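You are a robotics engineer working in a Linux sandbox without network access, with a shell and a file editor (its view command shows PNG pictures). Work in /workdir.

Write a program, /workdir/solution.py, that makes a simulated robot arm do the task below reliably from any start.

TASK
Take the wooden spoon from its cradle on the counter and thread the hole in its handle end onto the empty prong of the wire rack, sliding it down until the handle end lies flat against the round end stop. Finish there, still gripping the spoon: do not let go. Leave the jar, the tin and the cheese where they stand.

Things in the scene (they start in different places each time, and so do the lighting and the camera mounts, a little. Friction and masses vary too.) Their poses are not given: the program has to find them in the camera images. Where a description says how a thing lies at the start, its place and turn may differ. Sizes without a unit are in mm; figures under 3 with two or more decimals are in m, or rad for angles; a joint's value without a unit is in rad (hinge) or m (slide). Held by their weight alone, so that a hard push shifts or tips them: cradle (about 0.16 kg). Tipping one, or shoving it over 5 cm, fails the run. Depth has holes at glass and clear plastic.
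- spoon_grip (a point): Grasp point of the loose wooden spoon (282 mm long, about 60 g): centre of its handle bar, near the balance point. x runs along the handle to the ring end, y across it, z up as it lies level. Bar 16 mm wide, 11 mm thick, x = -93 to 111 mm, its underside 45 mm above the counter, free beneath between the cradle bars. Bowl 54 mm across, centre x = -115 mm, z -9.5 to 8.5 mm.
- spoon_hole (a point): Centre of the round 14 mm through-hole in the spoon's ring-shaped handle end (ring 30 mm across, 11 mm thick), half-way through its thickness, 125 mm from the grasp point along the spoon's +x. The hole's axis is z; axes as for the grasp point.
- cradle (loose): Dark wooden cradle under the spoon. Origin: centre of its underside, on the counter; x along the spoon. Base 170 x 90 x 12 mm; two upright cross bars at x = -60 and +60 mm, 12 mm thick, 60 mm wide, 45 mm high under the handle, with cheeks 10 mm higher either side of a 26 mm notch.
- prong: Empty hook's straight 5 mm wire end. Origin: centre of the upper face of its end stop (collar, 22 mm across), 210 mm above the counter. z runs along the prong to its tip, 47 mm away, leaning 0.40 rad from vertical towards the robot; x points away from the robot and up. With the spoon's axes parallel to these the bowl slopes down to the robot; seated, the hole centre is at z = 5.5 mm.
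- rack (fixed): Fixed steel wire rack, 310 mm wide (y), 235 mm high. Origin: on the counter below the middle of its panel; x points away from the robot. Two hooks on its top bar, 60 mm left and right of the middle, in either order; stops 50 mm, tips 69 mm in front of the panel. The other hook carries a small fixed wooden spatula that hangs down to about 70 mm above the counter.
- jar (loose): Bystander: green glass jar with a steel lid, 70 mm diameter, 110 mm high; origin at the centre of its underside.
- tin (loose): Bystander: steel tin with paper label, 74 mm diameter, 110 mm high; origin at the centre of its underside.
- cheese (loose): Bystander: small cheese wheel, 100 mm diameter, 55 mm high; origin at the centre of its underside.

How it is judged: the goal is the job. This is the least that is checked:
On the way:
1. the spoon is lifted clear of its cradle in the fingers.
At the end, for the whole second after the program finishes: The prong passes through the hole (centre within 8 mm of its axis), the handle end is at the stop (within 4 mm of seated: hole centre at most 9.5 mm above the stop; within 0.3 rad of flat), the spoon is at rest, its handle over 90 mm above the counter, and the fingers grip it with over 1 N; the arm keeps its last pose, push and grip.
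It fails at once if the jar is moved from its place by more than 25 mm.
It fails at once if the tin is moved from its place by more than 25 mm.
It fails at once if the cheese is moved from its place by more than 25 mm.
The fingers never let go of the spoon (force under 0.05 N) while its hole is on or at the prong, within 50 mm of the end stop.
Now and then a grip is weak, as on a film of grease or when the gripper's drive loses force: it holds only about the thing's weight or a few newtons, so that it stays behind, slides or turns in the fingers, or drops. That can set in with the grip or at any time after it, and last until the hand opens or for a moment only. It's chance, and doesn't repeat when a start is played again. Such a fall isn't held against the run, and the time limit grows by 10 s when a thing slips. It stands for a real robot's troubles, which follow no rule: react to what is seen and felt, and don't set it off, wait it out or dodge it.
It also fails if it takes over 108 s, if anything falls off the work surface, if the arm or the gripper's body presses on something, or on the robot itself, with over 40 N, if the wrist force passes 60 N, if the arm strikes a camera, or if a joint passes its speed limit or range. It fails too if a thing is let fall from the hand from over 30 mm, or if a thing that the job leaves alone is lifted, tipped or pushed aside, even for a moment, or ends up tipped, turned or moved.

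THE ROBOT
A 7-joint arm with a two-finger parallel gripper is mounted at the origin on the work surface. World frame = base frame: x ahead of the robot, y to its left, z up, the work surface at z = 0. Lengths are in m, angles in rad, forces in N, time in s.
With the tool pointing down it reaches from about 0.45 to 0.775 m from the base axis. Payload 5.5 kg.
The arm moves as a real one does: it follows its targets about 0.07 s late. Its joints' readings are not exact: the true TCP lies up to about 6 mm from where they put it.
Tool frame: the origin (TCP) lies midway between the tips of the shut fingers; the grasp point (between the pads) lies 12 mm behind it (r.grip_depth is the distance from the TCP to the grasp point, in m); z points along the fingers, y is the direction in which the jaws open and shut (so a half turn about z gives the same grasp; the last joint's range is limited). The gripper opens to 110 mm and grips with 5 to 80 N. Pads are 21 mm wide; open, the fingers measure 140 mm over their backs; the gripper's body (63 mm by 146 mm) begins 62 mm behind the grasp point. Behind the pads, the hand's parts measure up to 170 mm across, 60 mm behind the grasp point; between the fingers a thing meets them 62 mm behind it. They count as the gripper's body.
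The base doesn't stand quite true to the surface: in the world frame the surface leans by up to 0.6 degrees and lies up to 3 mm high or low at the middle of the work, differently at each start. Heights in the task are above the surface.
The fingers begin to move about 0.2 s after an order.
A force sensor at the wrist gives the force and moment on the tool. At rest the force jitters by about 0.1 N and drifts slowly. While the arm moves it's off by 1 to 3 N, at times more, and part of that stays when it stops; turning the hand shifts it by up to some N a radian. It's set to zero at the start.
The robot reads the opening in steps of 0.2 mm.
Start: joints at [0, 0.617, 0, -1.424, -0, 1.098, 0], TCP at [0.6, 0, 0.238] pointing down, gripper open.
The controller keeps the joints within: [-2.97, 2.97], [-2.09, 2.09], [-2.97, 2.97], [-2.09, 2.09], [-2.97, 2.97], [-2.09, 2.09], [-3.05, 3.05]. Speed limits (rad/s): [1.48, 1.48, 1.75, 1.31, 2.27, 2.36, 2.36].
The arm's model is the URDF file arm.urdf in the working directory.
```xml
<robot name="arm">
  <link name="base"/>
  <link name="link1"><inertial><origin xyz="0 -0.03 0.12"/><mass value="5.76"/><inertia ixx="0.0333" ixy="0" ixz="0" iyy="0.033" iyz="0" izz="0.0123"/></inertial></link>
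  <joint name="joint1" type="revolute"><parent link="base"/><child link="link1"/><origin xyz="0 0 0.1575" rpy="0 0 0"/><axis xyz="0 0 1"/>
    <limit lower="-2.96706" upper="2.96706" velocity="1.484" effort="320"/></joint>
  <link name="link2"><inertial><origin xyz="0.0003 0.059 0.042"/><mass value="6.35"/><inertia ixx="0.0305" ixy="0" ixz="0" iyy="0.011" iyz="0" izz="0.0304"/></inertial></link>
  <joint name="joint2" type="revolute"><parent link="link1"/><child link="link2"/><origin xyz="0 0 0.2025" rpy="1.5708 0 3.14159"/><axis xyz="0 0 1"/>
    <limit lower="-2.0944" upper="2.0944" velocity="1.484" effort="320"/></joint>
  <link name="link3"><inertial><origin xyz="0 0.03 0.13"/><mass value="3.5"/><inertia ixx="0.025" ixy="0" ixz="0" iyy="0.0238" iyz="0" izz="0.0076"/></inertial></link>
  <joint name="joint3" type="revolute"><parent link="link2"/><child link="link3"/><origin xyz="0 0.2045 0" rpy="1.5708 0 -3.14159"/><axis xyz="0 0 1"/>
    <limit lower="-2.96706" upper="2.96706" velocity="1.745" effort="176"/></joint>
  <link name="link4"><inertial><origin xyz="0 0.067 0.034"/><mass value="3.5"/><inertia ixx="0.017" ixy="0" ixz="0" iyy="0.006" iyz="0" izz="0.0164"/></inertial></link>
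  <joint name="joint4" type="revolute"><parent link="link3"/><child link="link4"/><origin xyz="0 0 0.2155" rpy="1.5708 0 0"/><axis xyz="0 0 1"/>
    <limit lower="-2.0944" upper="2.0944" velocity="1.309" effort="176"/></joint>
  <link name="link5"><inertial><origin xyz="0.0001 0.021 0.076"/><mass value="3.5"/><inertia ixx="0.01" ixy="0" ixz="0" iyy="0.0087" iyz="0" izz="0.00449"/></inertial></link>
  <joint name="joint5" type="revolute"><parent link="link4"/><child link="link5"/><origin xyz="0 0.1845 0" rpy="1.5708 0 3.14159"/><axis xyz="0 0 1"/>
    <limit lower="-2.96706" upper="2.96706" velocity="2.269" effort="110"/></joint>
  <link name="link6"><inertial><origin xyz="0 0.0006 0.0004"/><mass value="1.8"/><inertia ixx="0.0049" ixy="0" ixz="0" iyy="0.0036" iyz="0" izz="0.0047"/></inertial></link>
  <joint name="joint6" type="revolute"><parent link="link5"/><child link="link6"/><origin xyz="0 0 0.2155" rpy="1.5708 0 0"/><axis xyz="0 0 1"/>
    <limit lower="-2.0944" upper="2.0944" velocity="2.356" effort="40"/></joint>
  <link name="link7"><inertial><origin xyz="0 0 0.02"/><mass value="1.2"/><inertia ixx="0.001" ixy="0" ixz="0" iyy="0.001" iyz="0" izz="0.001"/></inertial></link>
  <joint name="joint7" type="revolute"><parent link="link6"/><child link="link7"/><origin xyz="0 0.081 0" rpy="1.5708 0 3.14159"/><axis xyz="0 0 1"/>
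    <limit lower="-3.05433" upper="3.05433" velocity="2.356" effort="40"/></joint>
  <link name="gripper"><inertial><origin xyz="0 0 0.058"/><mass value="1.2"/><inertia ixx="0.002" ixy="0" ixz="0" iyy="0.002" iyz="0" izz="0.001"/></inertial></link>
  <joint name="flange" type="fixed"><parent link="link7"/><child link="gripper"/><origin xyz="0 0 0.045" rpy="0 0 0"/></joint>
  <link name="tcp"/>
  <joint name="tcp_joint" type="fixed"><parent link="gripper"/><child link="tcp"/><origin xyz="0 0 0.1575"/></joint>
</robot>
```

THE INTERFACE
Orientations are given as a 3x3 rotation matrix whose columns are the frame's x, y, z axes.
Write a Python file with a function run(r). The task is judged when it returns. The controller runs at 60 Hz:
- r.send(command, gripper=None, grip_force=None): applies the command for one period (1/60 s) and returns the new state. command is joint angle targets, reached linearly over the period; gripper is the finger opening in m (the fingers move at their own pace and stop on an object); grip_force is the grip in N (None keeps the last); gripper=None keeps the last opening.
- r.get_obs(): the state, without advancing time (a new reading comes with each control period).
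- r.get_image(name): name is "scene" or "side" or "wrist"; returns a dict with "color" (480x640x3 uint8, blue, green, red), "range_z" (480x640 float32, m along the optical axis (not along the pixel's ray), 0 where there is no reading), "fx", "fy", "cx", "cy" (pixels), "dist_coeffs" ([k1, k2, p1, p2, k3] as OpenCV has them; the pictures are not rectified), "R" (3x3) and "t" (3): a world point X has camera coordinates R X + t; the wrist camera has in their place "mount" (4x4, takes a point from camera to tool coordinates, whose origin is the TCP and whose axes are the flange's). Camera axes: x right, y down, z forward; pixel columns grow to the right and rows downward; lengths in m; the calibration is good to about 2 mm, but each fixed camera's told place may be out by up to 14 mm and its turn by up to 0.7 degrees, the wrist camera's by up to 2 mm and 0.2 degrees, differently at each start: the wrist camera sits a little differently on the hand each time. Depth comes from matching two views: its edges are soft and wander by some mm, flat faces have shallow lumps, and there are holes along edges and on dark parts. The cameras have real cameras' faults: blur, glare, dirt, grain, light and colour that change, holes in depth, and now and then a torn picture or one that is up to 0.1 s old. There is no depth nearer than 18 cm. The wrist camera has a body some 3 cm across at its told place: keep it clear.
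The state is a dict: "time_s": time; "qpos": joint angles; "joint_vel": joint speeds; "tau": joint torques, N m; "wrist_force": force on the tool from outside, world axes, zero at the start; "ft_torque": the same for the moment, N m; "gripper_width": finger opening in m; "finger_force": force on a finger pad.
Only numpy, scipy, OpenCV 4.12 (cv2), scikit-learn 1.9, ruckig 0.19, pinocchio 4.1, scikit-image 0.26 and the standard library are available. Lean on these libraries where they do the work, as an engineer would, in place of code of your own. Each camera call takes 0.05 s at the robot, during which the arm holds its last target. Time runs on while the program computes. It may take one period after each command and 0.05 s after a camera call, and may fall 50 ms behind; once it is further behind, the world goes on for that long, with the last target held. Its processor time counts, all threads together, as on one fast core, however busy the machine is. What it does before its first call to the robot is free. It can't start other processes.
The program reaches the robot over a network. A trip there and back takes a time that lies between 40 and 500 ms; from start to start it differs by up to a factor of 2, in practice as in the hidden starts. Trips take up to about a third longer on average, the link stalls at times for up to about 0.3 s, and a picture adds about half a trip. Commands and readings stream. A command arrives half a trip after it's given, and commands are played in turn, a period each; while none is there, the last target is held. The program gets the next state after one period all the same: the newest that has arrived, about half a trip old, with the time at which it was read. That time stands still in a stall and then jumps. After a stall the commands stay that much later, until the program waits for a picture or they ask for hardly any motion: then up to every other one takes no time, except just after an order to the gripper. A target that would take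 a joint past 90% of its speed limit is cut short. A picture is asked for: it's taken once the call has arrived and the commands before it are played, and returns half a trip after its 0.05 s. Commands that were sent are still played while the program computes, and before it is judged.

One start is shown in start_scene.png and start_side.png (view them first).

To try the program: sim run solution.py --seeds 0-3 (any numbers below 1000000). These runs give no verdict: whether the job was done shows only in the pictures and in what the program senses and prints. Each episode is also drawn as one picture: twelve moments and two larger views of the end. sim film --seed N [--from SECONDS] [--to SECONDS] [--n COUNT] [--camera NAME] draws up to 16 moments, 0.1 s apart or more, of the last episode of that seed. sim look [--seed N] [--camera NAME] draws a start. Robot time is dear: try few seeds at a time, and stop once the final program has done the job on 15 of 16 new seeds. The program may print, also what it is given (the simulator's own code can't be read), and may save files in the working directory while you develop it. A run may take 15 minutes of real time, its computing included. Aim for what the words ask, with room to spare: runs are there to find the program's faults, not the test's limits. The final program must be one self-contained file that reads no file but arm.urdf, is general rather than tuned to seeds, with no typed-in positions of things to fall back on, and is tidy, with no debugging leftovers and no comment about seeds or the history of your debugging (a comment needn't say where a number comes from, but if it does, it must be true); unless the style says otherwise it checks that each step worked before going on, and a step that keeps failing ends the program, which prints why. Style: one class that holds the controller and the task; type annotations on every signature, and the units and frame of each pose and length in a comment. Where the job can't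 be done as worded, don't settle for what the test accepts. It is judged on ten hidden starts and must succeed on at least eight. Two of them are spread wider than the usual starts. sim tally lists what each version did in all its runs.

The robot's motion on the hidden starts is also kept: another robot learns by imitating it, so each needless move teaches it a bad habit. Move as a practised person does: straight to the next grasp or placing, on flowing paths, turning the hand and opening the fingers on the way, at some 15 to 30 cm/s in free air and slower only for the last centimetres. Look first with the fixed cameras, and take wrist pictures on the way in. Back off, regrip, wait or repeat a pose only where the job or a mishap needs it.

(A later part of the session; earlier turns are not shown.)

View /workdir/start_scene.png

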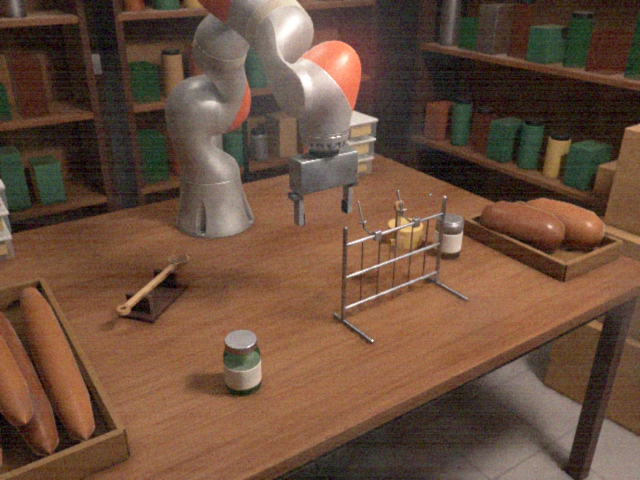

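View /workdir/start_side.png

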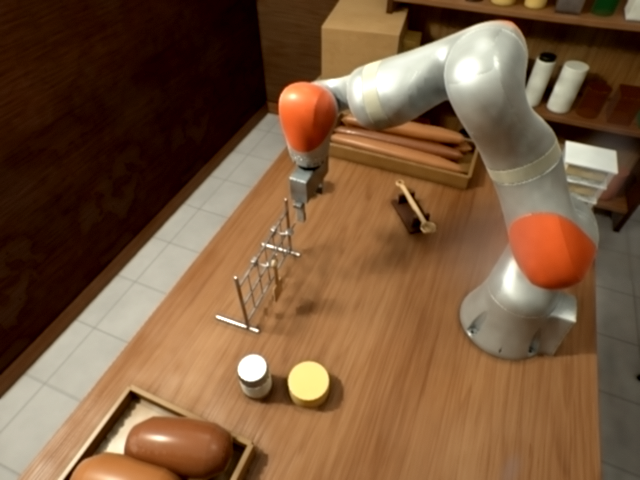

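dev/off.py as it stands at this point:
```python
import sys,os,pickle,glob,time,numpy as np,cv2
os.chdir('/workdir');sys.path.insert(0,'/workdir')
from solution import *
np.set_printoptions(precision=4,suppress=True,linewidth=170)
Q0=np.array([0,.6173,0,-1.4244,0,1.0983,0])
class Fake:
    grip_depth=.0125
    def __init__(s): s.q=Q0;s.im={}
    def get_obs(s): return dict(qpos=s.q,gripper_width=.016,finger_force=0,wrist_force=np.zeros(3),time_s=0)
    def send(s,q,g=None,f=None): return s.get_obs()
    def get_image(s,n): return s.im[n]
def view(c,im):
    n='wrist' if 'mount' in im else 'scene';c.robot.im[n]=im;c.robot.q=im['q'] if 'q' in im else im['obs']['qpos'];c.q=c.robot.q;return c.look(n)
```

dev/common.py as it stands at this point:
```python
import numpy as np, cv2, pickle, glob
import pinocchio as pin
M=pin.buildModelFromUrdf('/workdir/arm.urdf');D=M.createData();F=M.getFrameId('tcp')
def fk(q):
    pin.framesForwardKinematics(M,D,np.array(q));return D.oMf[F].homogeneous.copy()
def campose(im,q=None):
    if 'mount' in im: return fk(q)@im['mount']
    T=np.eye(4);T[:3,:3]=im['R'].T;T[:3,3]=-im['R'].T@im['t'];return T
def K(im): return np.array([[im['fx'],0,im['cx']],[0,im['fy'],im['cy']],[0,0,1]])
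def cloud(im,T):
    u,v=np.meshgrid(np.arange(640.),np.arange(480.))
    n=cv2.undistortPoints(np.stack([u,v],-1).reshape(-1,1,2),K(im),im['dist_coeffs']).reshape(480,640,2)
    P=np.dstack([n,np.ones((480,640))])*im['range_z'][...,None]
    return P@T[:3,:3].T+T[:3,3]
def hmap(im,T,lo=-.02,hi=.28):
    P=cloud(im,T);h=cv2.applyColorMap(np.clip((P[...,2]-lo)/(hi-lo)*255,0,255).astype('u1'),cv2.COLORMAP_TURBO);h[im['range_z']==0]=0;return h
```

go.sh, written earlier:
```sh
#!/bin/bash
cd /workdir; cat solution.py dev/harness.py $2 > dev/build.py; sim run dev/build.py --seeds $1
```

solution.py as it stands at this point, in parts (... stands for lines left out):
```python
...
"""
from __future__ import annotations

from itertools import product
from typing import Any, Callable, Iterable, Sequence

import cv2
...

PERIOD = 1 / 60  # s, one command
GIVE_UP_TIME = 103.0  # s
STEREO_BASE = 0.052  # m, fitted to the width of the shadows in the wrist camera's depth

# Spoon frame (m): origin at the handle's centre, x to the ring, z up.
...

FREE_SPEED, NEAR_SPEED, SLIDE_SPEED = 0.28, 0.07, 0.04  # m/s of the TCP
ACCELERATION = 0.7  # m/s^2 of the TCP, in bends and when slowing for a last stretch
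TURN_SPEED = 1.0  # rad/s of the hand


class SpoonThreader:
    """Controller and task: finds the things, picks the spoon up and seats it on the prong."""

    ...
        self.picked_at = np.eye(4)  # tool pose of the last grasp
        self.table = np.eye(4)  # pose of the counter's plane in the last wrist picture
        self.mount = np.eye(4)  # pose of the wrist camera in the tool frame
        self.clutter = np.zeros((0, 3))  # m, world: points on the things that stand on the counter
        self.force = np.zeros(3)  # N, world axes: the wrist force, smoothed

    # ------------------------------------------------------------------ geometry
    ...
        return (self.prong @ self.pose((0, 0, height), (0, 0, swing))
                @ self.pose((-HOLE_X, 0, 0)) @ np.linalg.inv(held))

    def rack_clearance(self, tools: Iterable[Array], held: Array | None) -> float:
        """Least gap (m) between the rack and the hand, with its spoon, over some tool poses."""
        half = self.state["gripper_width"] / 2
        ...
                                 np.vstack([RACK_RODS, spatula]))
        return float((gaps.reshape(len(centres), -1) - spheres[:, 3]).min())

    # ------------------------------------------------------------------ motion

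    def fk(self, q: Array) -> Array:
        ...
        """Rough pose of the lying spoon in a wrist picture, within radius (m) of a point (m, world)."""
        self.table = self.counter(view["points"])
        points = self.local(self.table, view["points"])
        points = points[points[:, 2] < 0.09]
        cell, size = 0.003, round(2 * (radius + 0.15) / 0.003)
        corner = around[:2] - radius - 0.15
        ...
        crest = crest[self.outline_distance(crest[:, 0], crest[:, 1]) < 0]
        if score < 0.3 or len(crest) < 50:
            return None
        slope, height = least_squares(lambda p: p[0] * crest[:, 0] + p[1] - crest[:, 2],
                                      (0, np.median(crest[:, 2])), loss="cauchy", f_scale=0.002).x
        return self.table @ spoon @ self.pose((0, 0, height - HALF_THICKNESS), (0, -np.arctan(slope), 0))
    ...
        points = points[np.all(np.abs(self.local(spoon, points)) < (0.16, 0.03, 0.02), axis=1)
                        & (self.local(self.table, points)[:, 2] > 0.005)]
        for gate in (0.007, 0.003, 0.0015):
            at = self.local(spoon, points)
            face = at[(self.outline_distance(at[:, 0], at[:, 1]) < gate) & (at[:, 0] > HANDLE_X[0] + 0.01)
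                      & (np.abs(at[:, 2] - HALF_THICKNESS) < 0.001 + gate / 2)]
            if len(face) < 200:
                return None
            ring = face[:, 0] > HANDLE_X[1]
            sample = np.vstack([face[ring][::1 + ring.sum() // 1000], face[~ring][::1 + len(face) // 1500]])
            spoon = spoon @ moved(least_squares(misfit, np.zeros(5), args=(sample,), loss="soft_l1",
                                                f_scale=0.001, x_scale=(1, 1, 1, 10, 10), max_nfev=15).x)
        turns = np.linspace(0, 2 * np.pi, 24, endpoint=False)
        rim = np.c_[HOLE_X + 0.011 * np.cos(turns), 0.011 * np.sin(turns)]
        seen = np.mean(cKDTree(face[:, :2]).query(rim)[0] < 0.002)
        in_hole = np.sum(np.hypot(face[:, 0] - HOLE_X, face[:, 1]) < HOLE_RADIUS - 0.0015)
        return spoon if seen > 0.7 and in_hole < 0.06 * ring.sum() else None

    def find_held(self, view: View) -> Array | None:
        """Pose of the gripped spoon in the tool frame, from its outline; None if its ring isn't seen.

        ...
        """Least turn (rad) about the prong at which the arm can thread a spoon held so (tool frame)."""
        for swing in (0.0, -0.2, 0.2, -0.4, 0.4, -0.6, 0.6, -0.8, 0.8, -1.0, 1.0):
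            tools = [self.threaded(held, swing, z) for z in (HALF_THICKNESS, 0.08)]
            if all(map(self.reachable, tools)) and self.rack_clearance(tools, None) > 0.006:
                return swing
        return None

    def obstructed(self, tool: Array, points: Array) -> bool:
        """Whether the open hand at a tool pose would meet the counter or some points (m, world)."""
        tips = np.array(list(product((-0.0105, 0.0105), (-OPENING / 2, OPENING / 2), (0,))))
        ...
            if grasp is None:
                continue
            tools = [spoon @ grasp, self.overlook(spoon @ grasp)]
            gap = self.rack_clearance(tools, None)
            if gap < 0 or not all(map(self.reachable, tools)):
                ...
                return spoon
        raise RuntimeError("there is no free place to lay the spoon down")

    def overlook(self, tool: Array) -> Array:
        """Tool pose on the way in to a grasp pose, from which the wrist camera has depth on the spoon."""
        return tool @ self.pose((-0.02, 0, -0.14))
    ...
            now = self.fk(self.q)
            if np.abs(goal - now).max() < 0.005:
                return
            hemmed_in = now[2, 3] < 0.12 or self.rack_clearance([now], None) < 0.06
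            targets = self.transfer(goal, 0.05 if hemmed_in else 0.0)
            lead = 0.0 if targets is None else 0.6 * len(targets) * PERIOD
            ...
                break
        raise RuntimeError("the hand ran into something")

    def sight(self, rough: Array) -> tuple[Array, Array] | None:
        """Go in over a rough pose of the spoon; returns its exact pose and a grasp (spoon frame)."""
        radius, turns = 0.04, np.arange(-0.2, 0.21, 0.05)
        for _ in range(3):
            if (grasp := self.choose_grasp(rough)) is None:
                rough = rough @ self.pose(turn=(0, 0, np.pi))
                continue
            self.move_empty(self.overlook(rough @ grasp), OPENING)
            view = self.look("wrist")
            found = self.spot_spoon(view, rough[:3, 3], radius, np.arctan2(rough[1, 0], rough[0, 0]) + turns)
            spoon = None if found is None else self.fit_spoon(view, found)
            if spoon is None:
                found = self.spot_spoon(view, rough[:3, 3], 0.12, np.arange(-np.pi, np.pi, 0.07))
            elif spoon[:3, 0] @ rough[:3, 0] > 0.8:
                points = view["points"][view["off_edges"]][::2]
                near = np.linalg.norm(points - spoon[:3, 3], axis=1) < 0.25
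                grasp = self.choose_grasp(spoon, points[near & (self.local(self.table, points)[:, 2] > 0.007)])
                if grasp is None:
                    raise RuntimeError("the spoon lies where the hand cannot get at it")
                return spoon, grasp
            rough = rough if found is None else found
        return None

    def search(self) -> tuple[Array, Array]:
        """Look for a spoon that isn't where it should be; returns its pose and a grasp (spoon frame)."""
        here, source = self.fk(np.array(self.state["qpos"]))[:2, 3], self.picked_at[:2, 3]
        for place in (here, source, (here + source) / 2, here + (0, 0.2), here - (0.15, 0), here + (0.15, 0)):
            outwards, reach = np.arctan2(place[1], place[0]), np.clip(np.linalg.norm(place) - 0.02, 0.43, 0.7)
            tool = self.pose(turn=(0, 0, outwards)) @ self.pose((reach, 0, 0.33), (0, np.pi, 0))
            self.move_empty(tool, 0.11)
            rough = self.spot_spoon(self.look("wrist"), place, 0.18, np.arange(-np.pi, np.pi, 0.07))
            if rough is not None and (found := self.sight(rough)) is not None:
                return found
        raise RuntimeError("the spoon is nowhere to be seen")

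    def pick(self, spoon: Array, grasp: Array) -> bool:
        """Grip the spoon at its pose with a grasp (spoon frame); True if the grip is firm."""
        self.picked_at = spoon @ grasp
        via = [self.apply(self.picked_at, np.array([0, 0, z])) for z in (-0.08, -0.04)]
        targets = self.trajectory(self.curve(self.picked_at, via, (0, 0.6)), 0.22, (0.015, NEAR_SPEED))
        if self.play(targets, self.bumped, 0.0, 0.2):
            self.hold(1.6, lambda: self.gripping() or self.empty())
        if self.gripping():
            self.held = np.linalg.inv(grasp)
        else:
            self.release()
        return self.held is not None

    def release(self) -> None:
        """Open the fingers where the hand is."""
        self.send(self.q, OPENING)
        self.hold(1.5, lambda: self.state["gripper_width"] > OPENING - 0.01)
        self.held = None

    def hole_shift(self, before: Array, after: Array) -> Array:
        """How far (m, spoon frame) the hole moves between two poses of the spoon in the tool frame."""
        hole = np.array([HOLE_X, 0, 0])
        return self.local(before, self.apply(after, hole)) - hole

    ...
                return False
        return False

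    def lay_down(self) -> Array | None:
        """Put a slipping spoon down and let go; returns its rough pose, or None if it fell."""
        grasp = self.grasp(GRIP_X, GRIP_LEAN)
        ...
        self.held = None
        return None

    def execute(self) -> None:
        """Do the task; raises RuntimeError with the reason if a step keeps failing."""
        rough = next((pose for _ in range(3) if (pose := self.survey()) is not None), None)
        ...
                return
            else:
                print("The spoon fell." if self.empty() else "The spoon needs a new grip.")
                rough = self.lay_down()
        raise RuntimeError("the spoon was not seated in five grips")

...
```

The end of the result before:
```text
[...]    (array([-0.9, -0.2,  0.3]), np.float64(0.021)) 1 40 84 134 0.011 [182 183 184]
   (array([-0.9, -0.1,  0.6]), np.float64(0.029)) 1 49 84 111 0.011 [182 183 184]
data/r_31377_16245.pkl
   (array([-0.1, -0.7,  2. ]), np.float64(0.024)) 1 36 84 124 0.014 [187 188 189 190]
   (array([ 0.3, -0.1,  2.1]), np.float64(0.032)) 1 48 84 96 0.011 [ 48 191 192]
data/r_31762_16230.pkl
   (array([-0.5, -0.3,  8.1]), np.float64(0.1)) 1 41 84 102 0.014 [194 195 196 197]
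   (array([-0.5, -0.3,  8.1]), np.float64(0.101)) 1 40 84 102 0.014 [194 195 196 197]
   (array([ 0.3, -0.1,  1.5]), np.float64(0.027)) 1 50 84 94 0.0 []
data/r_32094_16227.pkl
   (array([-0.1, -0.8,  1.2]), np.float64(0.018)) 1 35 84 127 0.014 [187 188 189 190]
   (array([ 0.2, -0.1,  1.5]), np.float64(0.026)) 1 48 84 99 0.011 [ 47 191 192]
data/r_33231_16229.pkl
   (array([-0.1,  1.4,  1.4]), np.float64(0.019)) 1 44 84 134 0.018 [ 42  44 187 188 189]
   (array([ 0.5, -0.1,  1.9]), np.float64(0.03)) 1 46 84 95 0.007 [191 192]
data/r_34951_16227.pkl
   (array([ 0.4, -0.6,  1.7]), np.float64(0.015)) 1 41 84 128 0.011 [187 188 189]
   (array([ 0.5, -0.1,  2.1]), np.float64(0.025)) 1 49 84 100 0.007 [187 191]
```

```bash
cd /workdir; sed -i 's/^STEREO_BASE = 0.052/STEREO_BASE = 0.053/' solution.py
mk(){ cat > dev/inj_$1.py <<E

_st=dict(n=0)
def INJECT(s,q,g,f):
    if s.c.held is not None or _st['n']>0: _st['n']+=1
    if _st['n']==$2: print('INJECT open'); return q,$3,40.
    if _st['n']==$2+$4: return q,0.0,40.
    return q,g,f
E
}
mk a 22 0.03 14; mk b 65 0.03 14; mk c 120 0.03 14
dev/go.sh 7 dev/inj_a.py; dev/go.sh 8 dev/inj_b.py; dev/go.sh 9 dev/inj_c.py
```

```text
seed 7: ran (23.47 s, 1.02 s of it while the program computed)
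  peaks (forces smoothed over 0.04 s; joint_speed as a share of its limit): {'wrist_N': 4.7, 'joint_speed': 0.4}
  printed:
      1.00 survey (array([ 0.399, -0.327,  0.05 ,  0.25 ,  0.   ]), array([ 0.627, -0.021,  0.   , -0.12 , -0.   ]), -0.06)
      4.10 fit_spoon [ 0.404 -0.335  0.05   0.252  0.012]
      6.09 pick (True, array([0.028, 0.   , 0.   ]), 0.3)
    INJECT open
    The spoon fell.
      7.80 lay_down None
     12.81 fit_spoon [ 0.41  -0.336  0.05   0.275  0.012]
     12.81 search [ 0.41  -0.336  0.05   0.275  0.012]
     14.82 pick (True, array([0.028, 0.   , 0.   ]), 0.3)
     17.92 find_held (array([-0.6,  0.4,  0.7]), 0.034)
     17.92 find_prong (True, array([ 0.5803, -0.0829,  0.2135]), 0.0)
     21.93 find_held (array([-0.3, -0.1,  1.1]), 0.038)
     21.93 thread ('seated', array([-2.2,  0. ,  2.1]), np.float64(0.0045))
    DONE
    saved r_33989_16371
seed 7 drawn, picture: /workdir/pics/film_16_7.png
1 run
seed 8: ran (17.91 s, 0.72 s of it while the program computed)
  peaks (forces smoothed over 0.04 s; joint_speed as a share of its limit): {'wrist_N': 5.1, 'joint_speed': 0.51}
  printed:
      0.99 survey (array([ 0.531, -0.123,  0.05 ,  0.11 ,  0.   ]), array([ 0.699,  0.129,  0.   , -0.12 , -0.   ]), 0.06)
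      3.71 fit_spoon [ 0.539 -0.109  0.053  0.111  0.002]
      5.69 pick (True, array([0.02, 0.  , 0.  ]), 0.3)
    INJECT open
    The spoon fell.
      8.18 lay_down None
     14.32 fit_spoon [ 0.557  0.056  0.008 -2.786  0.055]
     14.32 search [ 0.557  0.056  0.008 -2.786  0.055]
     16.25 pick (True, array([0.02 , 0.   , 0.012]), 0.3)
    Traceback (most recent call last):
      File "/workdir/dev/build.py", line 896, in run
        try: c.execute(); print('DONE')
             ~~~~~~~~~^^
      File "/workdir/dev/build.py", line 852, in execute
        elif self.hang():
             ~~~~~~~~~^^
      File "/workdir/dev/build.py", line 798, in hang
        if not self.carry(attempt % 3):
               ~~~~~~~~~~^^^^^^^^^^^^^
      File "/workdir/dev/build.py", line 754, in carry
        return self.play(targets, lambda: not self.gripping())
               ~~~~~~~~~^^^^^^^^^^^^^^^^^^^^^^^^^^^^^^^^^^^^^^
      File "/workdir/dev/build.py", line 281, in play
        raise RuntimeError("there is no clear path within the arm's reach")
    RuntimeError: there is no clear path within the arm's reach
    
    saved r_30148_16399
seed 8 drawn, picture: /workdir/pics/film_17_8.png
1 run
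seed 9: ran (21.62 s, 1.35 s of it while the program computed)
  peaks (forces smoothed over 0.04 s; joint_speed as a share of its limit): {'wrist_N': 3.11, 'joint_speed': 0.53}
  printed:
      1.29 survey (array([ 0.411, -0.333,  0.05 ,  0.04 ,  0.   ]), array([ 0.603,  0.111,  0.   , -0.16 , -0.   ]), -0.06)
      4.64 fit_spoon [ 0.425 -0.342  0.055  0.017  0.001]
      6.67 pick (True, array([0.028, 0.   , 0.   ]), 0.3)
    INJECT open
    The spoon fell.
     10.03 lay_down None
     19.73 fit_spoon [ 0.336 -0.538  0.061 -3.042  0.005]
    Traceback (most recent call last):
      File "/workdir/dev/build.py", line 896, in run
        try: c.execute(); print('DONE')
             ~~~~~~~~~^^
      File "/workdir/dev/build.py", line 849, in execute
        rough, grasp = (rough is not None and self.sight(rough)) or self.search()
                                                                    ~~~~~~~~~~~^^
      File "/workdir/dev/build.py", line 884, in g
        r=f(*a); print(f"{c.state['time_s']:6.2f} {name}", None if r is None else fmt(c,a,r)); return r
      File "/workdir/dev/build.py", line 704, in search
        if rough is not None and (found := self.sight(rough)) is not None:
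                                           ~~~~~~~~~~^^^^^^^
      File "/workdir/dev/build.py", line 691, in sight
        raise RuntimeError("the spoon lies where the hand cannot get at it")
    RuntimeError: the spoon lies where the hand cannot get at it
    
    saved r_34578_16427
seed 9 drawn, picture: /workdir/pics/film_18_9.png
1 run
```

```bash
cd /workdir/dev; cat > pics.py <<'E'
from off import *
from common import hmap,campose
d=pickle.load(open(glob.glob(f'data/*{sys.argv[1]}*')[0],'rb'));w=d['pics'][int(sys.argv[2]):][:6]
t=[np.vstack([p['color'],hmap(p,campose(p,p['q']),-.01,.08)]) for p in w]
while len(t)%3:t.append(t[0]*0)
cv2.imwrite(sys.argv[3],np.vstack([np.hstack(t[i:i+3]) for i in range(0,len(t),3)]))
E
python pics.py 30148_16399 2 m0.png; python pics.py 34578_16427 3 m1.png
```

View /workdir/m0.png

View /workdir/m1.png

View /workdir/pics/film_18_9.png

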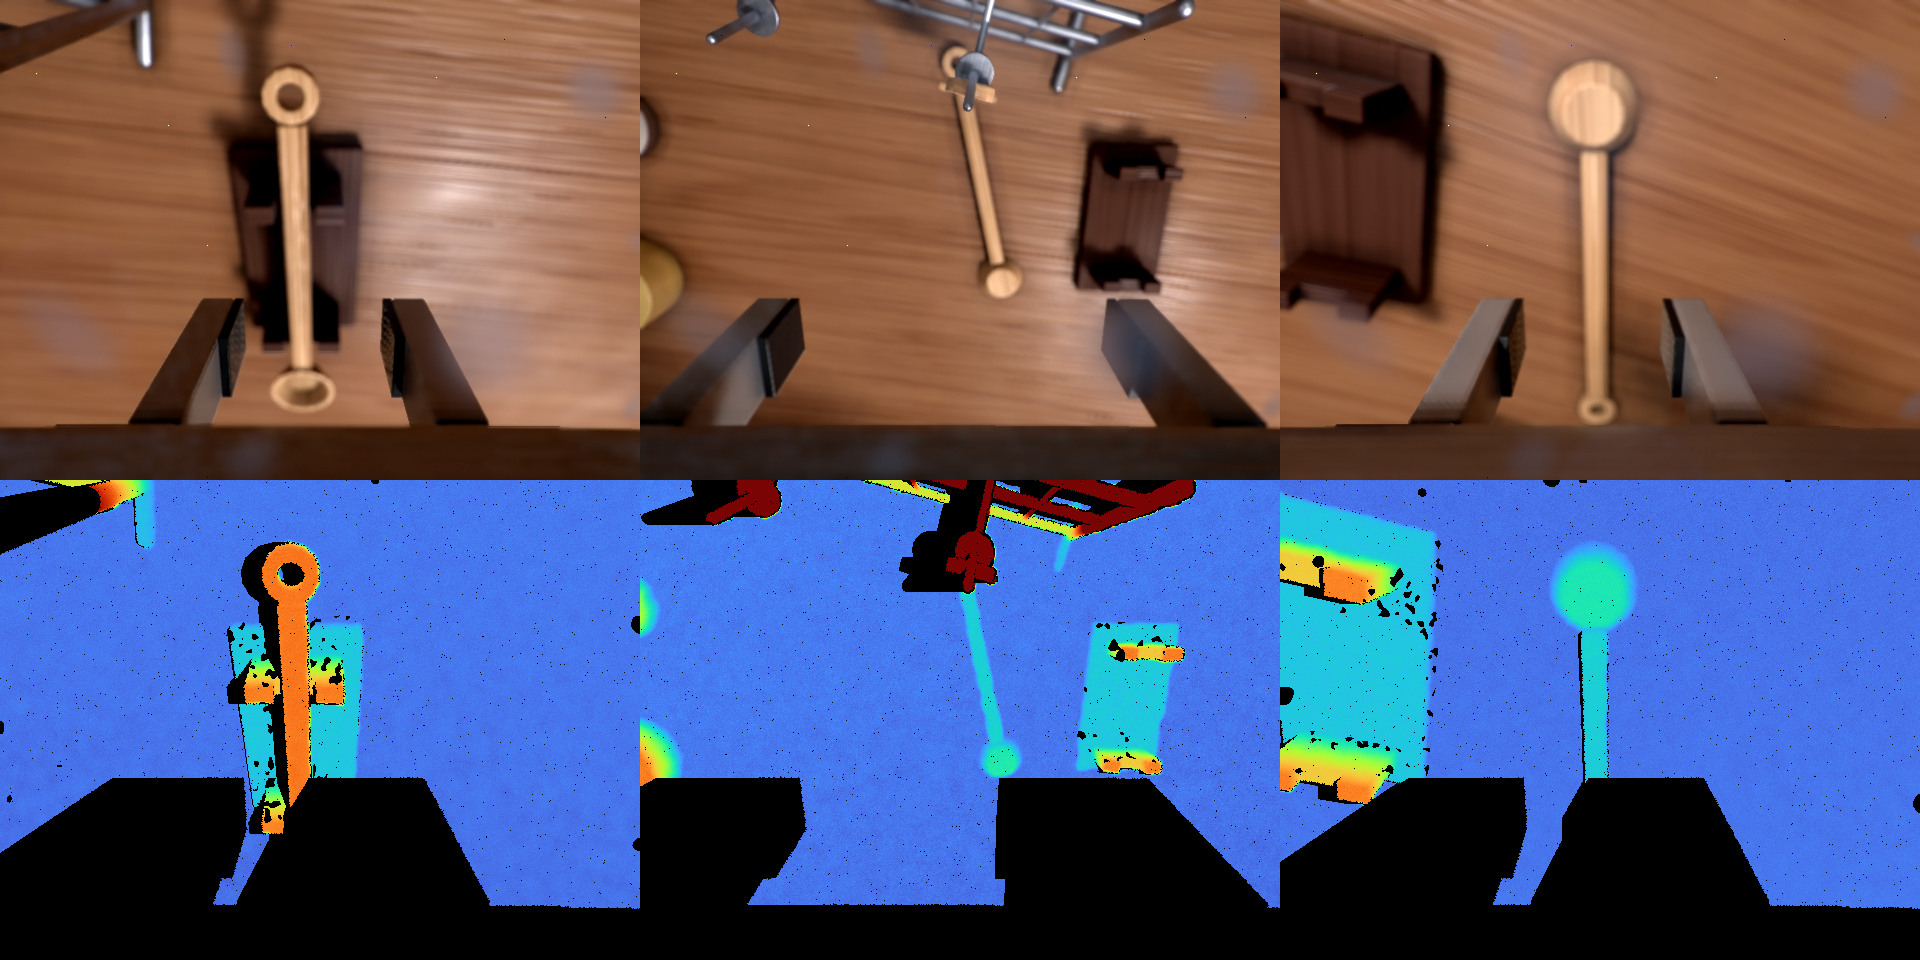

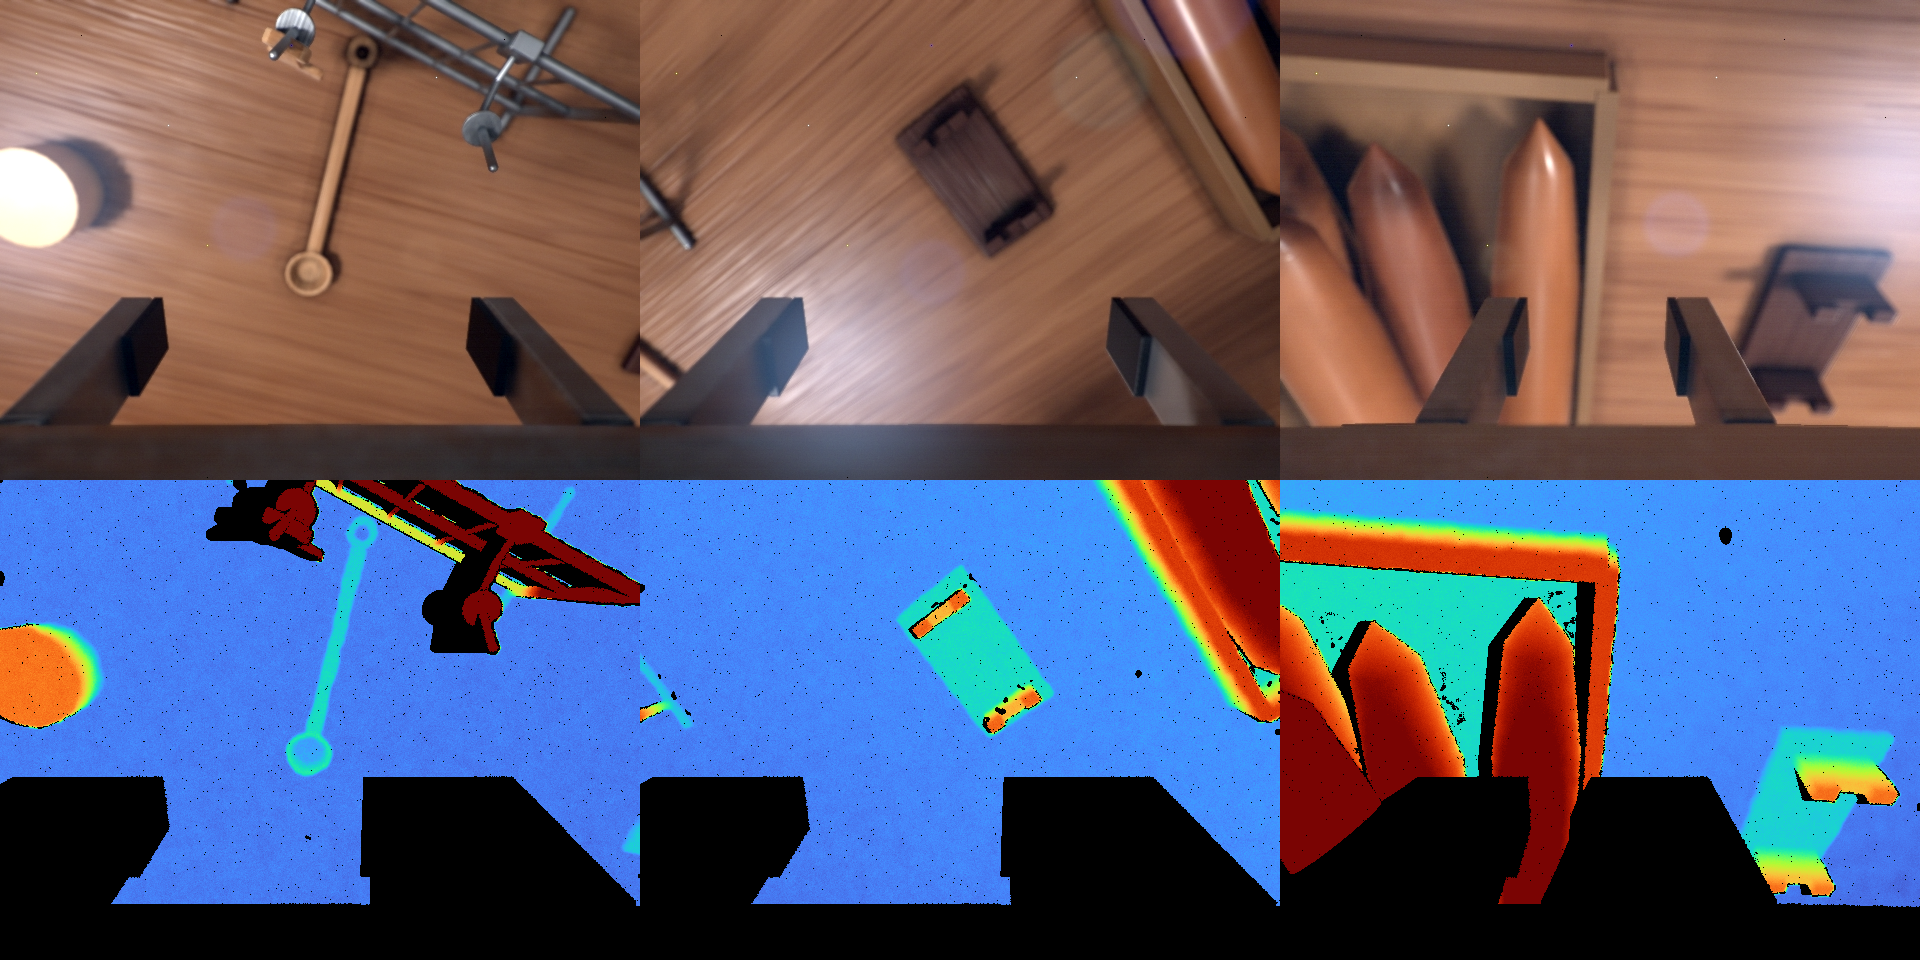

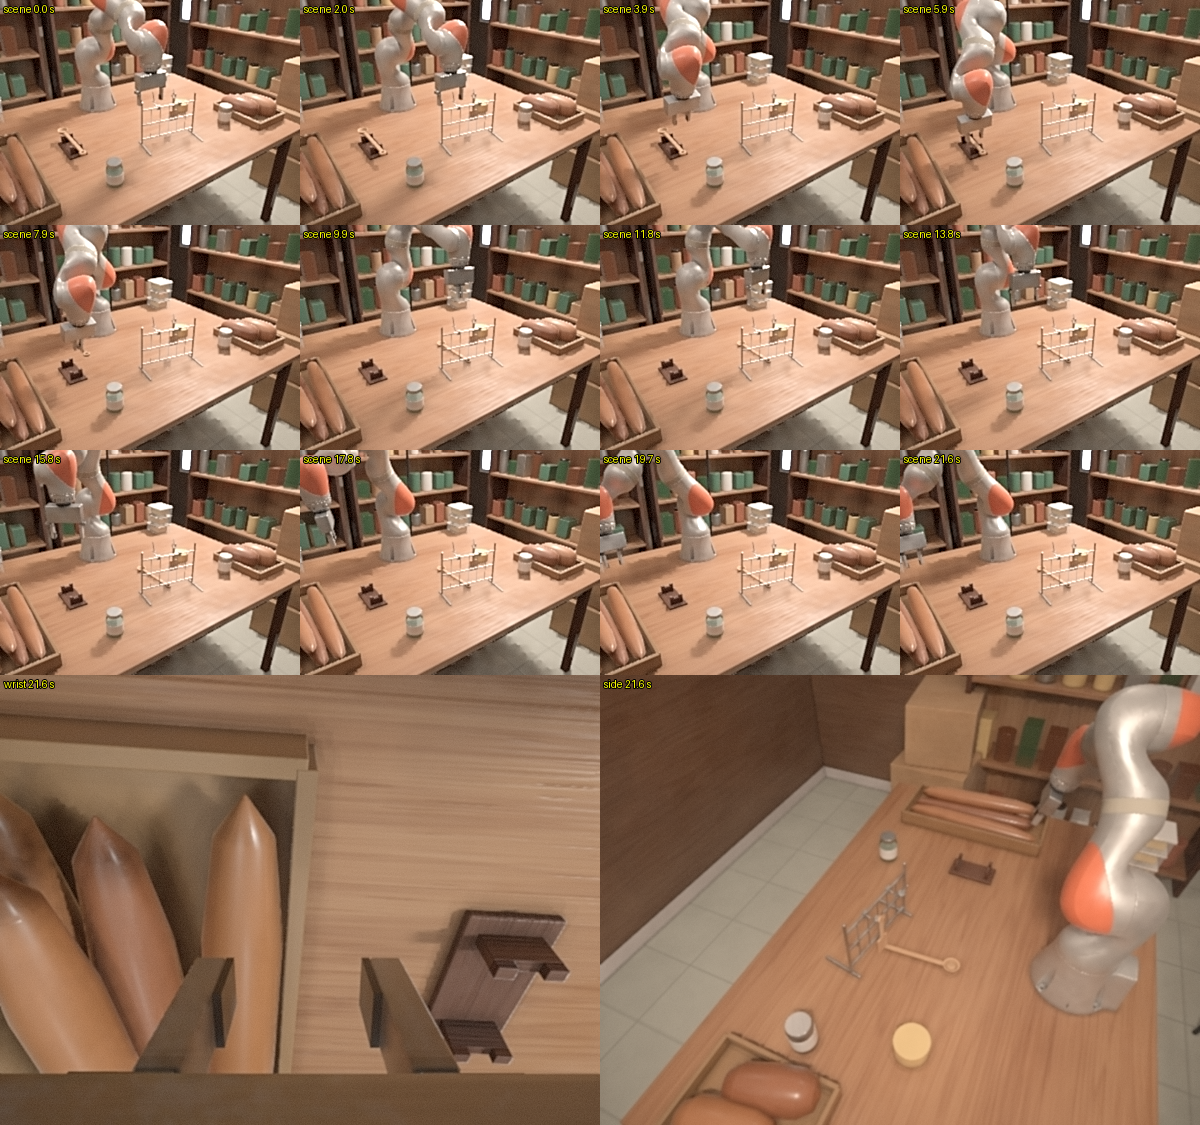

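```bash
cd /workdir; python - <<'E'
s=open('solution.py').read()
def rep(a,b):
    global s
    assert s.count(a)==1,a
    s=s.replace(a,b)
def sub(a,b,new):
    global s
    i=s.index(a);j=s.index(b,i);s=s[:i]+new+s[j:]
rep("Iterable, Sequence","Iterable, Iterator, Sequence")
rep("from itertools import product","from itertools import islice, product")
rep('''        self.clutter = np.zeros((0, 3))  # m, world: points on the things that stand on the counter
''','''        self.clutter = np.zeros((0, 3))  # m, world: points on things, from the fixed cameras
        self.nearby: Array | None = None  # m, world: points on things in the last look at the spoon
''')
sub('''    def rack_clearance(''','''    # ------------------------------------------------------------------ motion''','''    def spheres(self, tools: Sequence[Array], held: Array | None) -> tuple[Array, Array]:
        """Centres (m, world) and radii (m) of spheres round the hand at some tool poses.

        held, if given, is the pose of a spoon in the tool frame.
        """
        half = OPENING / 2 if held is None else HANDLE_HALF_WIDTH
        fingers = [(0, s * (half + 0.008), z, 0.013) for s in (-1, 1) for z in (-0.01, -0.03, -0.05)]
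        spheres = np.vstack([HAND_SPHERES, fingers])
        if held is not None:
            spheres = np.vstack([spheres, np.c_[self.apply(held, SPOON_SPHERES[:, :3]), SPOON_SPHERES[:, 3]]])
        return np.vstack([self.apply(tool, spheres[:, :3]) for tool in tools]), np.tile(spheres[:, 3], len(tools))

    def rack_clearance(self, tools: Sequence[Array], held: Array | None = None) -> float:
        """Least gap (m) between the rack and the hand, with a spoon held so, at some tool poses."""
        centres, radii = self.spheres(tools, held)
        spatula = (-0.058, -self.hook_y, 0.09, -0.058, -self.hook_y, 0.22, 0.02)
        return float(np.min(self.rod_distance(self.local(self.rack, centres), np.vstack([RACK_RODS, spatula])) - radii))

    def tip_height(self, tool: Array) -> float:
        """Height (m) over the counter of the fingertips' lowest corner at a tool pose."""
        tips = np.array(list(product((-0.0105, 0.0105), (-OPENING / 2, OPENING / 2), (0,))))
        return float(self.local(self.table, self.apply(tool, tips))[:, 2].min())

    def raised(self, tool: Array, height: float) -> Array:
        """A tool pose moved up by a height (m)."""
        return self.pose((0, 0, height)) @ tool

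''')
rep('''        half = OPENING / 2 if held is None else HANDLE_HALF_WIDTH
        fingers = [(0, s * (half + 0.008), z, 0.013) for s in (-1, 1) for z in (-0.01, -0.03, -0.05)]
''','''        halves = (OPENING / 2, self.state["gripper_width"] / 2) if held is None else (HANDLE_HALF_WIDTH,)
        fingers = [(0, side * (half + 0.008), z, 0.013)
                   for side, half, z in product((-1, 1), halves, (-0.01, -0.03, -0.05))]
''')
s=s.replace("rack_clearance(tools, None)","rack_clearance(tools)").replace("rack_clearance([now], None)","rack_clearance([now])")

sub('''        points = points[points[:, 2] < 0.09]''','''        slope, height =''','''        self.nearby = view["points"][view["off_edges"] & (points[:, 2] > 0.007)][::2]
        cell, corner = 0.003, around[:2] - radius - 0.15  # m, world
        size = round(2 * (radius + 0.15) / cell)
        top = self.raster(points[points[:, 2] < 0.09], corner, (size, size), cell)
        disc = cv2.getStructuringElement(cv2.MORPH_ELLIPSE, (23, 23))
        ground = cv2.dilate(cv2.erode(np.where(top < -0.5, np.float32(1), top), disc), disc)
        grid = np.argwhere(top - ground > 0.006)
        crest = np.c_[corner + (grid + 0.5) * cell, top[tuple(grid.T)]]
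        off_rack = self.rod_distance(self.local(self.rack, crest), RACK_RODS) > 0.008
        ridges = np.zeros_like(top)
        ridges[tuple(grid[off_rack].T)] = 1

        def parts(x: Array, y: Array) -> list[Array]:
            edge, bowl = self.outline_distance(x, y), np.hypot(x - BOWL_X, y) - BOWL_RADIUS
            on = (edge < 0) | (np.abs(bowl + 0.004) < 0.004)
            off = np.abs(np.minimum(edge, bowl) - 0.008) < 0.004
            zones = x < HANDLE_X[0], (x >= HANDLE_X[0]) & (x <= HANDLE_X[1]), x > HANDLE_X[1]
            return [(on & zone) / np.sum(on & zone) - (off & zone) / np.sum(off & zone) for zone in zones]

        def shape(x: Array, y: Array) -> Array:
            return np.average(parts(x, y), axis=0, weights=(1, 2, 1))

        x, y = (np.indices(top.shape) + 0.5) * cell + corner[:, None, None]
        allowed = np.hypot(x - around[0], y - around[1]) < radius
        _, place, heading = self.match([ridges], shape, 0.156, cell, headings, allowed)
        spoon = self.pose((*(corner + place), 0), (0, 0, heading))
        x, y, _ = self.local(spoon, np.dstack([x, y, top])).transpose(2, 0, 1)
        bowl, bar, ring = (np.sum(part * ridges) for part in parts(x, y))
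        crest = self.local(spoon, crest[off_rack])
        crest = crest[self.outline_distance(crest[:, 0], crest[:, 1]) < 0]
        if bar < 0.3 or max(bowl, ring) < 0.5:
            return None
''')
sub('''        in_hole = np.sum''','''    def find_held''','''        at = self.local(spoon, points)
        at = at[(at[:, 2] > 0.002) & (at[:, 0] > HANDLE_X[1])]
        radial = np.hypot(at[:, 0] - HOLE_X, at[:, 1])
        in_hole = np.sum(radial < HOLE_RADIUS - 0.0015)
        beside = np.sum(np.abs(radial - RING_RADIUS - 0.006) < 0.003)
        return spoon if seen > 0.7 and in_hole < 0.06 * ring.sum() and beside < 0.2 * ring.sum() else None

''')
sub('''    def obstructed(''','''    def overlook(''','''    def free_grasp(self, spoon: Array, along: float, lean: float, points: Array | None) -> Array | None:
        """Deepest grasp (tool pose, spoon frame) at x = along (m) and lean (rad) that meets nothing.

        spoon is the spoon's pose; points (m, world) are on the things round it, if these are known.
        """
        for above in (0, 0.004, 0.007, 0.009, 0.0105, 0.012, 0.0135):  # m
            grasp = self.grasp(along, lean, above)
            if points is None:
                return grasp
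            if self.tip_height(spoon @ grasp) < 0.0025:
                continue
            at = self.local(spoon @ grasp, points)
            fingers = (np.abs(at[:, 0]) < 0.013) & (np.abs(np.abs(at[:, 1]) - 0.028) < 0.015) & (at[:, 2] < 0.002)
            body = np.linalg.norm(at[at[:, 2] < -0.06, None] - HAND_SPHERES[:, :3], axis=2) < HAND_SPHERES[:, 3]
            if fingers.sum() + body.any(1).sum() <= 10:
                return grasp
        return None

    def choose_grasp(self, spoon: Array, points: Array | None = None) -> Array | None:
        """Tool pose in the spoon frame that suits both the prong and a pick at the spoon's pose.

        points (m, world), if given, are what the hand has to keep clear of.
        """
        best, best_cost = None, np.inf
        for along, lean in product(GRIP_X + np.array([0, -0.008, 0.012, 0.027, 0.042, 0.057]),
                                   GRIP_LEAN + np.array([0, 0.07, -0.1, 0.14, -0.2, -0.3])):
            cost = 20 * abs(along - GRIP_X) + abs(lean - GRIP_LEAN)
            if cost >= best_cost or (grasp := self.free_grasp(spoon, along, lean, points)) is None:
                continue
            tools, held = [spoon @ grasp, self.overlook(spoon @ grasp)], np.linalg.inv(grasp)
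            lifting = [self.raised(tools[0], height) for height in np.arange(0.02, 0.17, 0.02)]
            gap = min(self.rack_clearance(tools), self.rack_clearance(lifting, held))
            if gap > 0 and all(map(self.reachable, tools)) and (swing := self.choose_swing(held)) is not None:
                cost += abs(swing) + 40 * max(0.02 - gap, 0)
                if cost < best_cost:
                    best, best_cost = grasp, cost
        return best

    def dense_clutter(self) -> Array:
        """The fixed cameras' points on things (m, world), without the strays along their edges."""
        return self.clutter[cKDTree(self.clutter).query(self.clutter, 8)[0][:, -1] < 0.012]

    def free_places(self, spoon: Array) -> Iterator[Array]:
        """Poses for the spoon on bare counter, where it is easy to grip; nearest a given pose first."""
        things = cKDTree(self.dense_clutter()[:, :2])
        axis = np.c_[np.linspace(-0.18, 0.16, 12), np.zeros((12, 2))]  # m, spoon frame
        places = [self.table @ self.pose((x, y, 0.007), (0, 0, np.arctan2(y, x) + turn)) for x, y, turn in
                  product(np.arange(0.3, 0.6, 0.03), np.arange(-0.39, 0.4, 0.03), np.arange(-1.6, 1.7, 0.4))]
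        ends = self.apply(spoon, axis[[0, -1]])
        for place in sorted(places, key=lambda p: np.sum((self.apply(p, axis[[0, -1]]) - ends)[:, :2] ** 2)):
            if things.query(self.apply(place, axis)[:, :2])[0].min() > 0.08:
                tool = place @ self.grasp(GRIP_X, GRIP_LEAN)
                tools = [tool, self.overlook(tool), self.raised(tool, 0.16)]
                if self.rack_clearance(tools) > 0.035 and all(map(self.reachable, tools)):
                    yield place

''')
sub('''    def sight(''','''    def search(''','''    def sight(self, rough: Array) -> tuple[Array, Array] | None:
        """Go in over a rough pose of the spoon; returns its exact pose and a grasp (spoon frame)."""
        misses = 0
        for _ in range(5):
            if (grasp := self.choose_grasp(rough)) is not None:
                self.move_empty(self.overlook(rough @ grasp), OPENING)
                view = self.look("wrist")
                headings = np.arctan2(rough[1, 0], rough[0, 0]) + np.arange(-0.2, 0.21, 0.05)
                found = self.spot_spoon(view, rough[:3, 3], 0.055, headings)
                if found is None or (spoon := self.fit_spoon(view, found)) is None:
                    found = self.spot_spoon(view, rough[:3, 3], 0.14, ALL_HEADINGS)
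                    if found is None and (misses := misses + 1) == 2:
                        return None
                    rough = rough if found is None else found
                    continue
                if (grasp := self.choose_grasp(spoon, self.nearby)) is not None:
                    return spoon, grasp
                rough = spoon
            if self.nearby is None or (rough := self.draw_out(rough)) is None:
                return None
        return None

    def draw_out(self, spoon: Array) -> Array | None:
        """Move the spoon from a pose where it can't be gripped for the prong; returns its new pose."""
        print("The spoon lies awkwardly; drawing it out first.")
        points = np.vstack([self.nearby[::3], self.dense_clutter()])
        at = self.local(spoon, points)
        own = np.minimum(self.outline_distance(at[:, 0], at[:, 1]),
                         np.hypot(at[:, 0] - BOWL_X, at[:, 1]) - BOWL_RADIUS) < 0.012
        things = cKDTree(points[~own | (at[:, 2] > 0.02)])
        options = []
        for along, lean in product(np.arange(-0.075, 0.1, 0.015), np.arange(-0.3, 0.5, 0.15)):
            tool = spoon @ self.grasp(along, lean, 0.01)
            tools = [tool, self.raised(tool, 0.05), tool @ self.pose((0, 0, -0.12))]
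            if (gap := self.rack_clearance(tools)) > 0.003 and all(map(self.reachable, tools)):
                options.append((abs(along) / 4 + abs(lean) / 50 - min(gap, 0.03), along, lean))
        grasps = (self.free_grasp(spoon, along, lean, self.nearby) for _, along, lean in sorted(options))
        if (grasp := next((g for g in grasps if g is not None), None)) is None:
            raise RuntimeError("the spoon lies where the hand cannot get at it")
        self.move_empty(spoon @ grasp @ self.pose((0, 0, -0.12)), OPENING)
        if not self.pick(spoon, grasp):
            return spoon
        for place, lift in product(islice(self.free_places(spoon), 40), (0.025, 0.07, 0.13)):
            goal = self.raised(place @ grasp, max(0.004 - self.tip_height(place @ grasp), 0.002))
            level = self.picked_at[2, 3] + lift
            via = [np.r_[end[:2, 3], level] for end in (self.picked_at, self.picked_at, goal, goal)]
            tools = self.curve(goal, via, (0.2, 0.85))
            centres, radii = self.spheres([t for t in tools[::3] if t[2, 3] > level - 0.008], self.held)
            if (self.rack_clearance(tools[6::3], self.held) > 0.002 and np.all(things.query(centres)[0] > radii)
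                    and (targets := self.trajectory(tools, 0.15, (0.01, NEAR_SPEED))) is not None):
                self.play(targets, lambda: self.empty() or self.bumped())
                fell = self.empty()
                self.release()
                return None if fell else place
        raise RuntimeError("there is no way to draw the spoon out")

''')
rep("place, 0.18, np.arange(-np.pi, np.pi, 0.07))","place, 0.18, ALL_HEADINGS)")
rep('''TURN_SPEED = 1.0  # rad/s of the hand
''','''TURN_SPEED = 1.0  # rad/s of the hand

ALL_HEADINGS = np.arange(-np.pi, np.pi, 0.07)  # rad about the vertical
''')
rep('''        return self.play(targets, lambda: not self.gripping())

    def thread''','''        return targets is not None and self.play(targets, lambda: not self.gripping())

    def thread''')
sub('''    def lay_down(''','''    def execute(''','''    def lay_down(self, source: Array) -> Array | None:
        """Put a slipping spoon down and let go; returns its rough pose, or None if that is unknown.

        source is the pose it was picked from; it goes back there if the hand is still above it.
        """
        here = self.fk(self.q)
        if np.linalg.norm((here - self.picked_at)[:2, 3]) < 0.06 and here[2, 3] < 0.25:
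            if not self.empty():
                via = [self.raised(self.picked_at, 0.5 * (here - self.picked_at)[2, 3])[:3, 3]]
                self.play(self.trajectory(self.curve(self.picked_at, via), 0.15, (0.03, NEAR_SPEED)), self.bumped)
            self.release()
            return source
        # Coming in forwards lets a dangling bowl trail behind and the spoon flatten out.
        for place in () if self.empty() else self.free_places(here @ self.held):
            tool = place @ self.grasp(GRIP_X, GRIP_LEAN, 0.014)
            above = self.raised(self.pose(-0.08 * place[:3, 0]) @ tool, 0.2)
            if self.reachable(above) and (targets := self.transfer(above, 0.0)) is not None:
                via = [self.raised(tool, 0.06)[:3, 3] - 0.05 * place[:3, 0]]
                if self.play(targets, self.empty):
                    targets = self.trajectory(self.curve(tool, via), 0.15, (0.03, NEAR_SPEED))
                    self.play(targets, lambda: self.empty() or self.bumped())
                if self.empty():
                    break
                self.release()
                return place
        if not self.empty():
            raise RuntimeError("there is no free place to lay the spoon down")
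        self.held = None
        return None

''')
rep("rough = self.lay_down()","rough = self.lay_down(rough)")
open('solution.py','w').write(s)
E
cat > dev/t7.py <<'E'
from off import *
def xyh(T): return None if T is None else np.r_[T[:3,3],np.arctan2(T[1,0],T[0,0]),T[2,0]].round(3)
for f in sorted(glob.glob('data/r_*')):
    if len(sys.argv)>1 and not any(a in f for a in sys.argv[1:]):continue
    d=pickle.load(open(f,'rb'));r=Fake();c=SpoonThreader(r);P=d['pics'];print(f)
    r.im=dict(scene=P[0],side=P[1]);S=c.survey()
    for k,p in enumerate(P[2:]):
        if p['held'] is not None: continue
        v=view(c,p);t=time.process_time();T=c.fk(c.q)
        if k==0: s=c.spot_spoon(v,S[:3,3],.055,np.arctan2(S[1,0],S[0,0])+np.arange(-.2,.21,.05))
        else: s=c.spot_spoon(v,T[:3,3],.18,ALL_HEADINGS)
        e=None if s is None else c.fit_spoon(v,s);g=None if s is None else c.choose_grasp(s if e is None else e,c.nearby)
        print('  ',k,xyh(s),xyh(e),None if g is None else (c.apply(g,np.array([0,0,-.0125])).round(4),round(-np.arcsin(g[0,2]),2)),round(time.process_time()-t,2))
E
cd dev; OMP_NUM_THREADS=1 python t7.py
```

```text
data/r_-0.3021_15705.pkl
   0 [ 0.439 -0.21   0.056 -0.1    0.004] [ 0.438 -0.206  0.056 -0.123  0.   ] (array([0.028, 0.   , 0.   ]), np.float64(0.3)) 0.11
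data/r_-0.3380_15722.pkl
   0 [ 0.558 -0.165  0.051  0.41   0.018] [ 0.557 -0.161  0.051  0.393  0.013] (array([0.028, 0.   , 0.   ]), np.float64(0.3)) 0.09
data/r_29242_16259.pkl
   0 [ 0.477 -0.335  0.057 -0.8    0.007] [ 0.48  -0.334  0.056 -0.804  0.003] (array([0.028, 0.   , 0.   ]), np.float64(0.3)) 0.13
   4 [ 0.508  0.119  0.013  1.408 -0.013] [ 0.509  0.12   0.012  1.433 -0.017] (array([0.028 , 0.    , 0.0105]), np.float64(0.3)) 0.57
data/r_30148_16399.pkl
   0 [ 0.54  -0.11   0.054  0.11   0.005] [ 0.539 -0.109  0.053  0.111  0.002] (array([0.028, 0.   , 0.   ]), np.float64(0.2)) 0.11
   1 [ 0.551  0.057  0.011  0.358 -0.006] None None 0.84
   2 [ 0.551  0.055  0.01  -2.792  0.042] None None 0.67
data/r_31377_16245.pkl
   0 [ 0.456 -0.306  0.047 -0.24   0.009] [ 0.455 -0.304  0.046 -0.255  0.005] (array([0.028, 0.   , 0.   ]), np.float64(0.3)) 0.13
data/r_31762_16230.pkl
   0 [ 0.522 -0.234  0.05   0.02   0.02 ] [ 0.521 -0.23   0.05  -0.024  0.016] (array([0.028, 0.   , 0.   ]), np.float64(0.3)) 0.11
data/r_32094_16227.pkl
   0 [ 0.462 -0.306  0.055 -0.24   0.009] [ 0.463 -0.306  0.054 -0.235  0.004] (array([0.028, 0.   , 0.   ]), np.float64(0.3)) 0.09
data/r_33231_16229.pkl
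   0 [ 0.472 -0.306  0.054  0.11   0.002] [ 0.472 -0.303  0.053  0.096 -0.003] (array([0.028, 0.   , 0.   ]), np.float64(0.3)) 0.13
data/r_33989_16371.pkl
   0 [ 0.405 -0.336  0.051  0.25   0.016] [ 0.404 -0.335  0.05   0.252  0.012] (array([0.028, 0.   , 0.   ]), np.float64(0.3)) 0.13
   1 [ 0.413 -0.338  0.052  0.288  0.014] [ 0.411 -0.336  0.051  0.279  0.013] (array([0.028, 0.   , 0.   ]), np.float64(0.3)) 0.62
   2 [ 0.409 -0.339  0.051  0.288  0.016] [ 0.41  -0.336  0.05   0.275  0.012] (array([0.028, 0.   , 0.   ]), np.float64(0.3)) 0.58
data/r_34578_16427.pkl
   0 [ 0.423 -0.347  0.055  0.04   0.007] [ 0.425 -0.342  0.055  0.018  0.002] (array([0.028, 0.   , 0.   ]), np.float64(0.3)) 0.12
   1 [ 0.468  0.118  0.013  0.078 -0.018] [ 0.471  0.12   0.012  0.048 -0.019] None 0.85
   2 None None None 0.54
   3 None None None 0.47
data/r_34951_16227.pkl
   0 [ 0.501 -0.192  0.05  -0.31   0.01 ] [ 0.5   -0.189  0.049 -0.312  0.006] (array([0.028, 0.   , 0.   ]), np.float64(0.3)) 0.11
```

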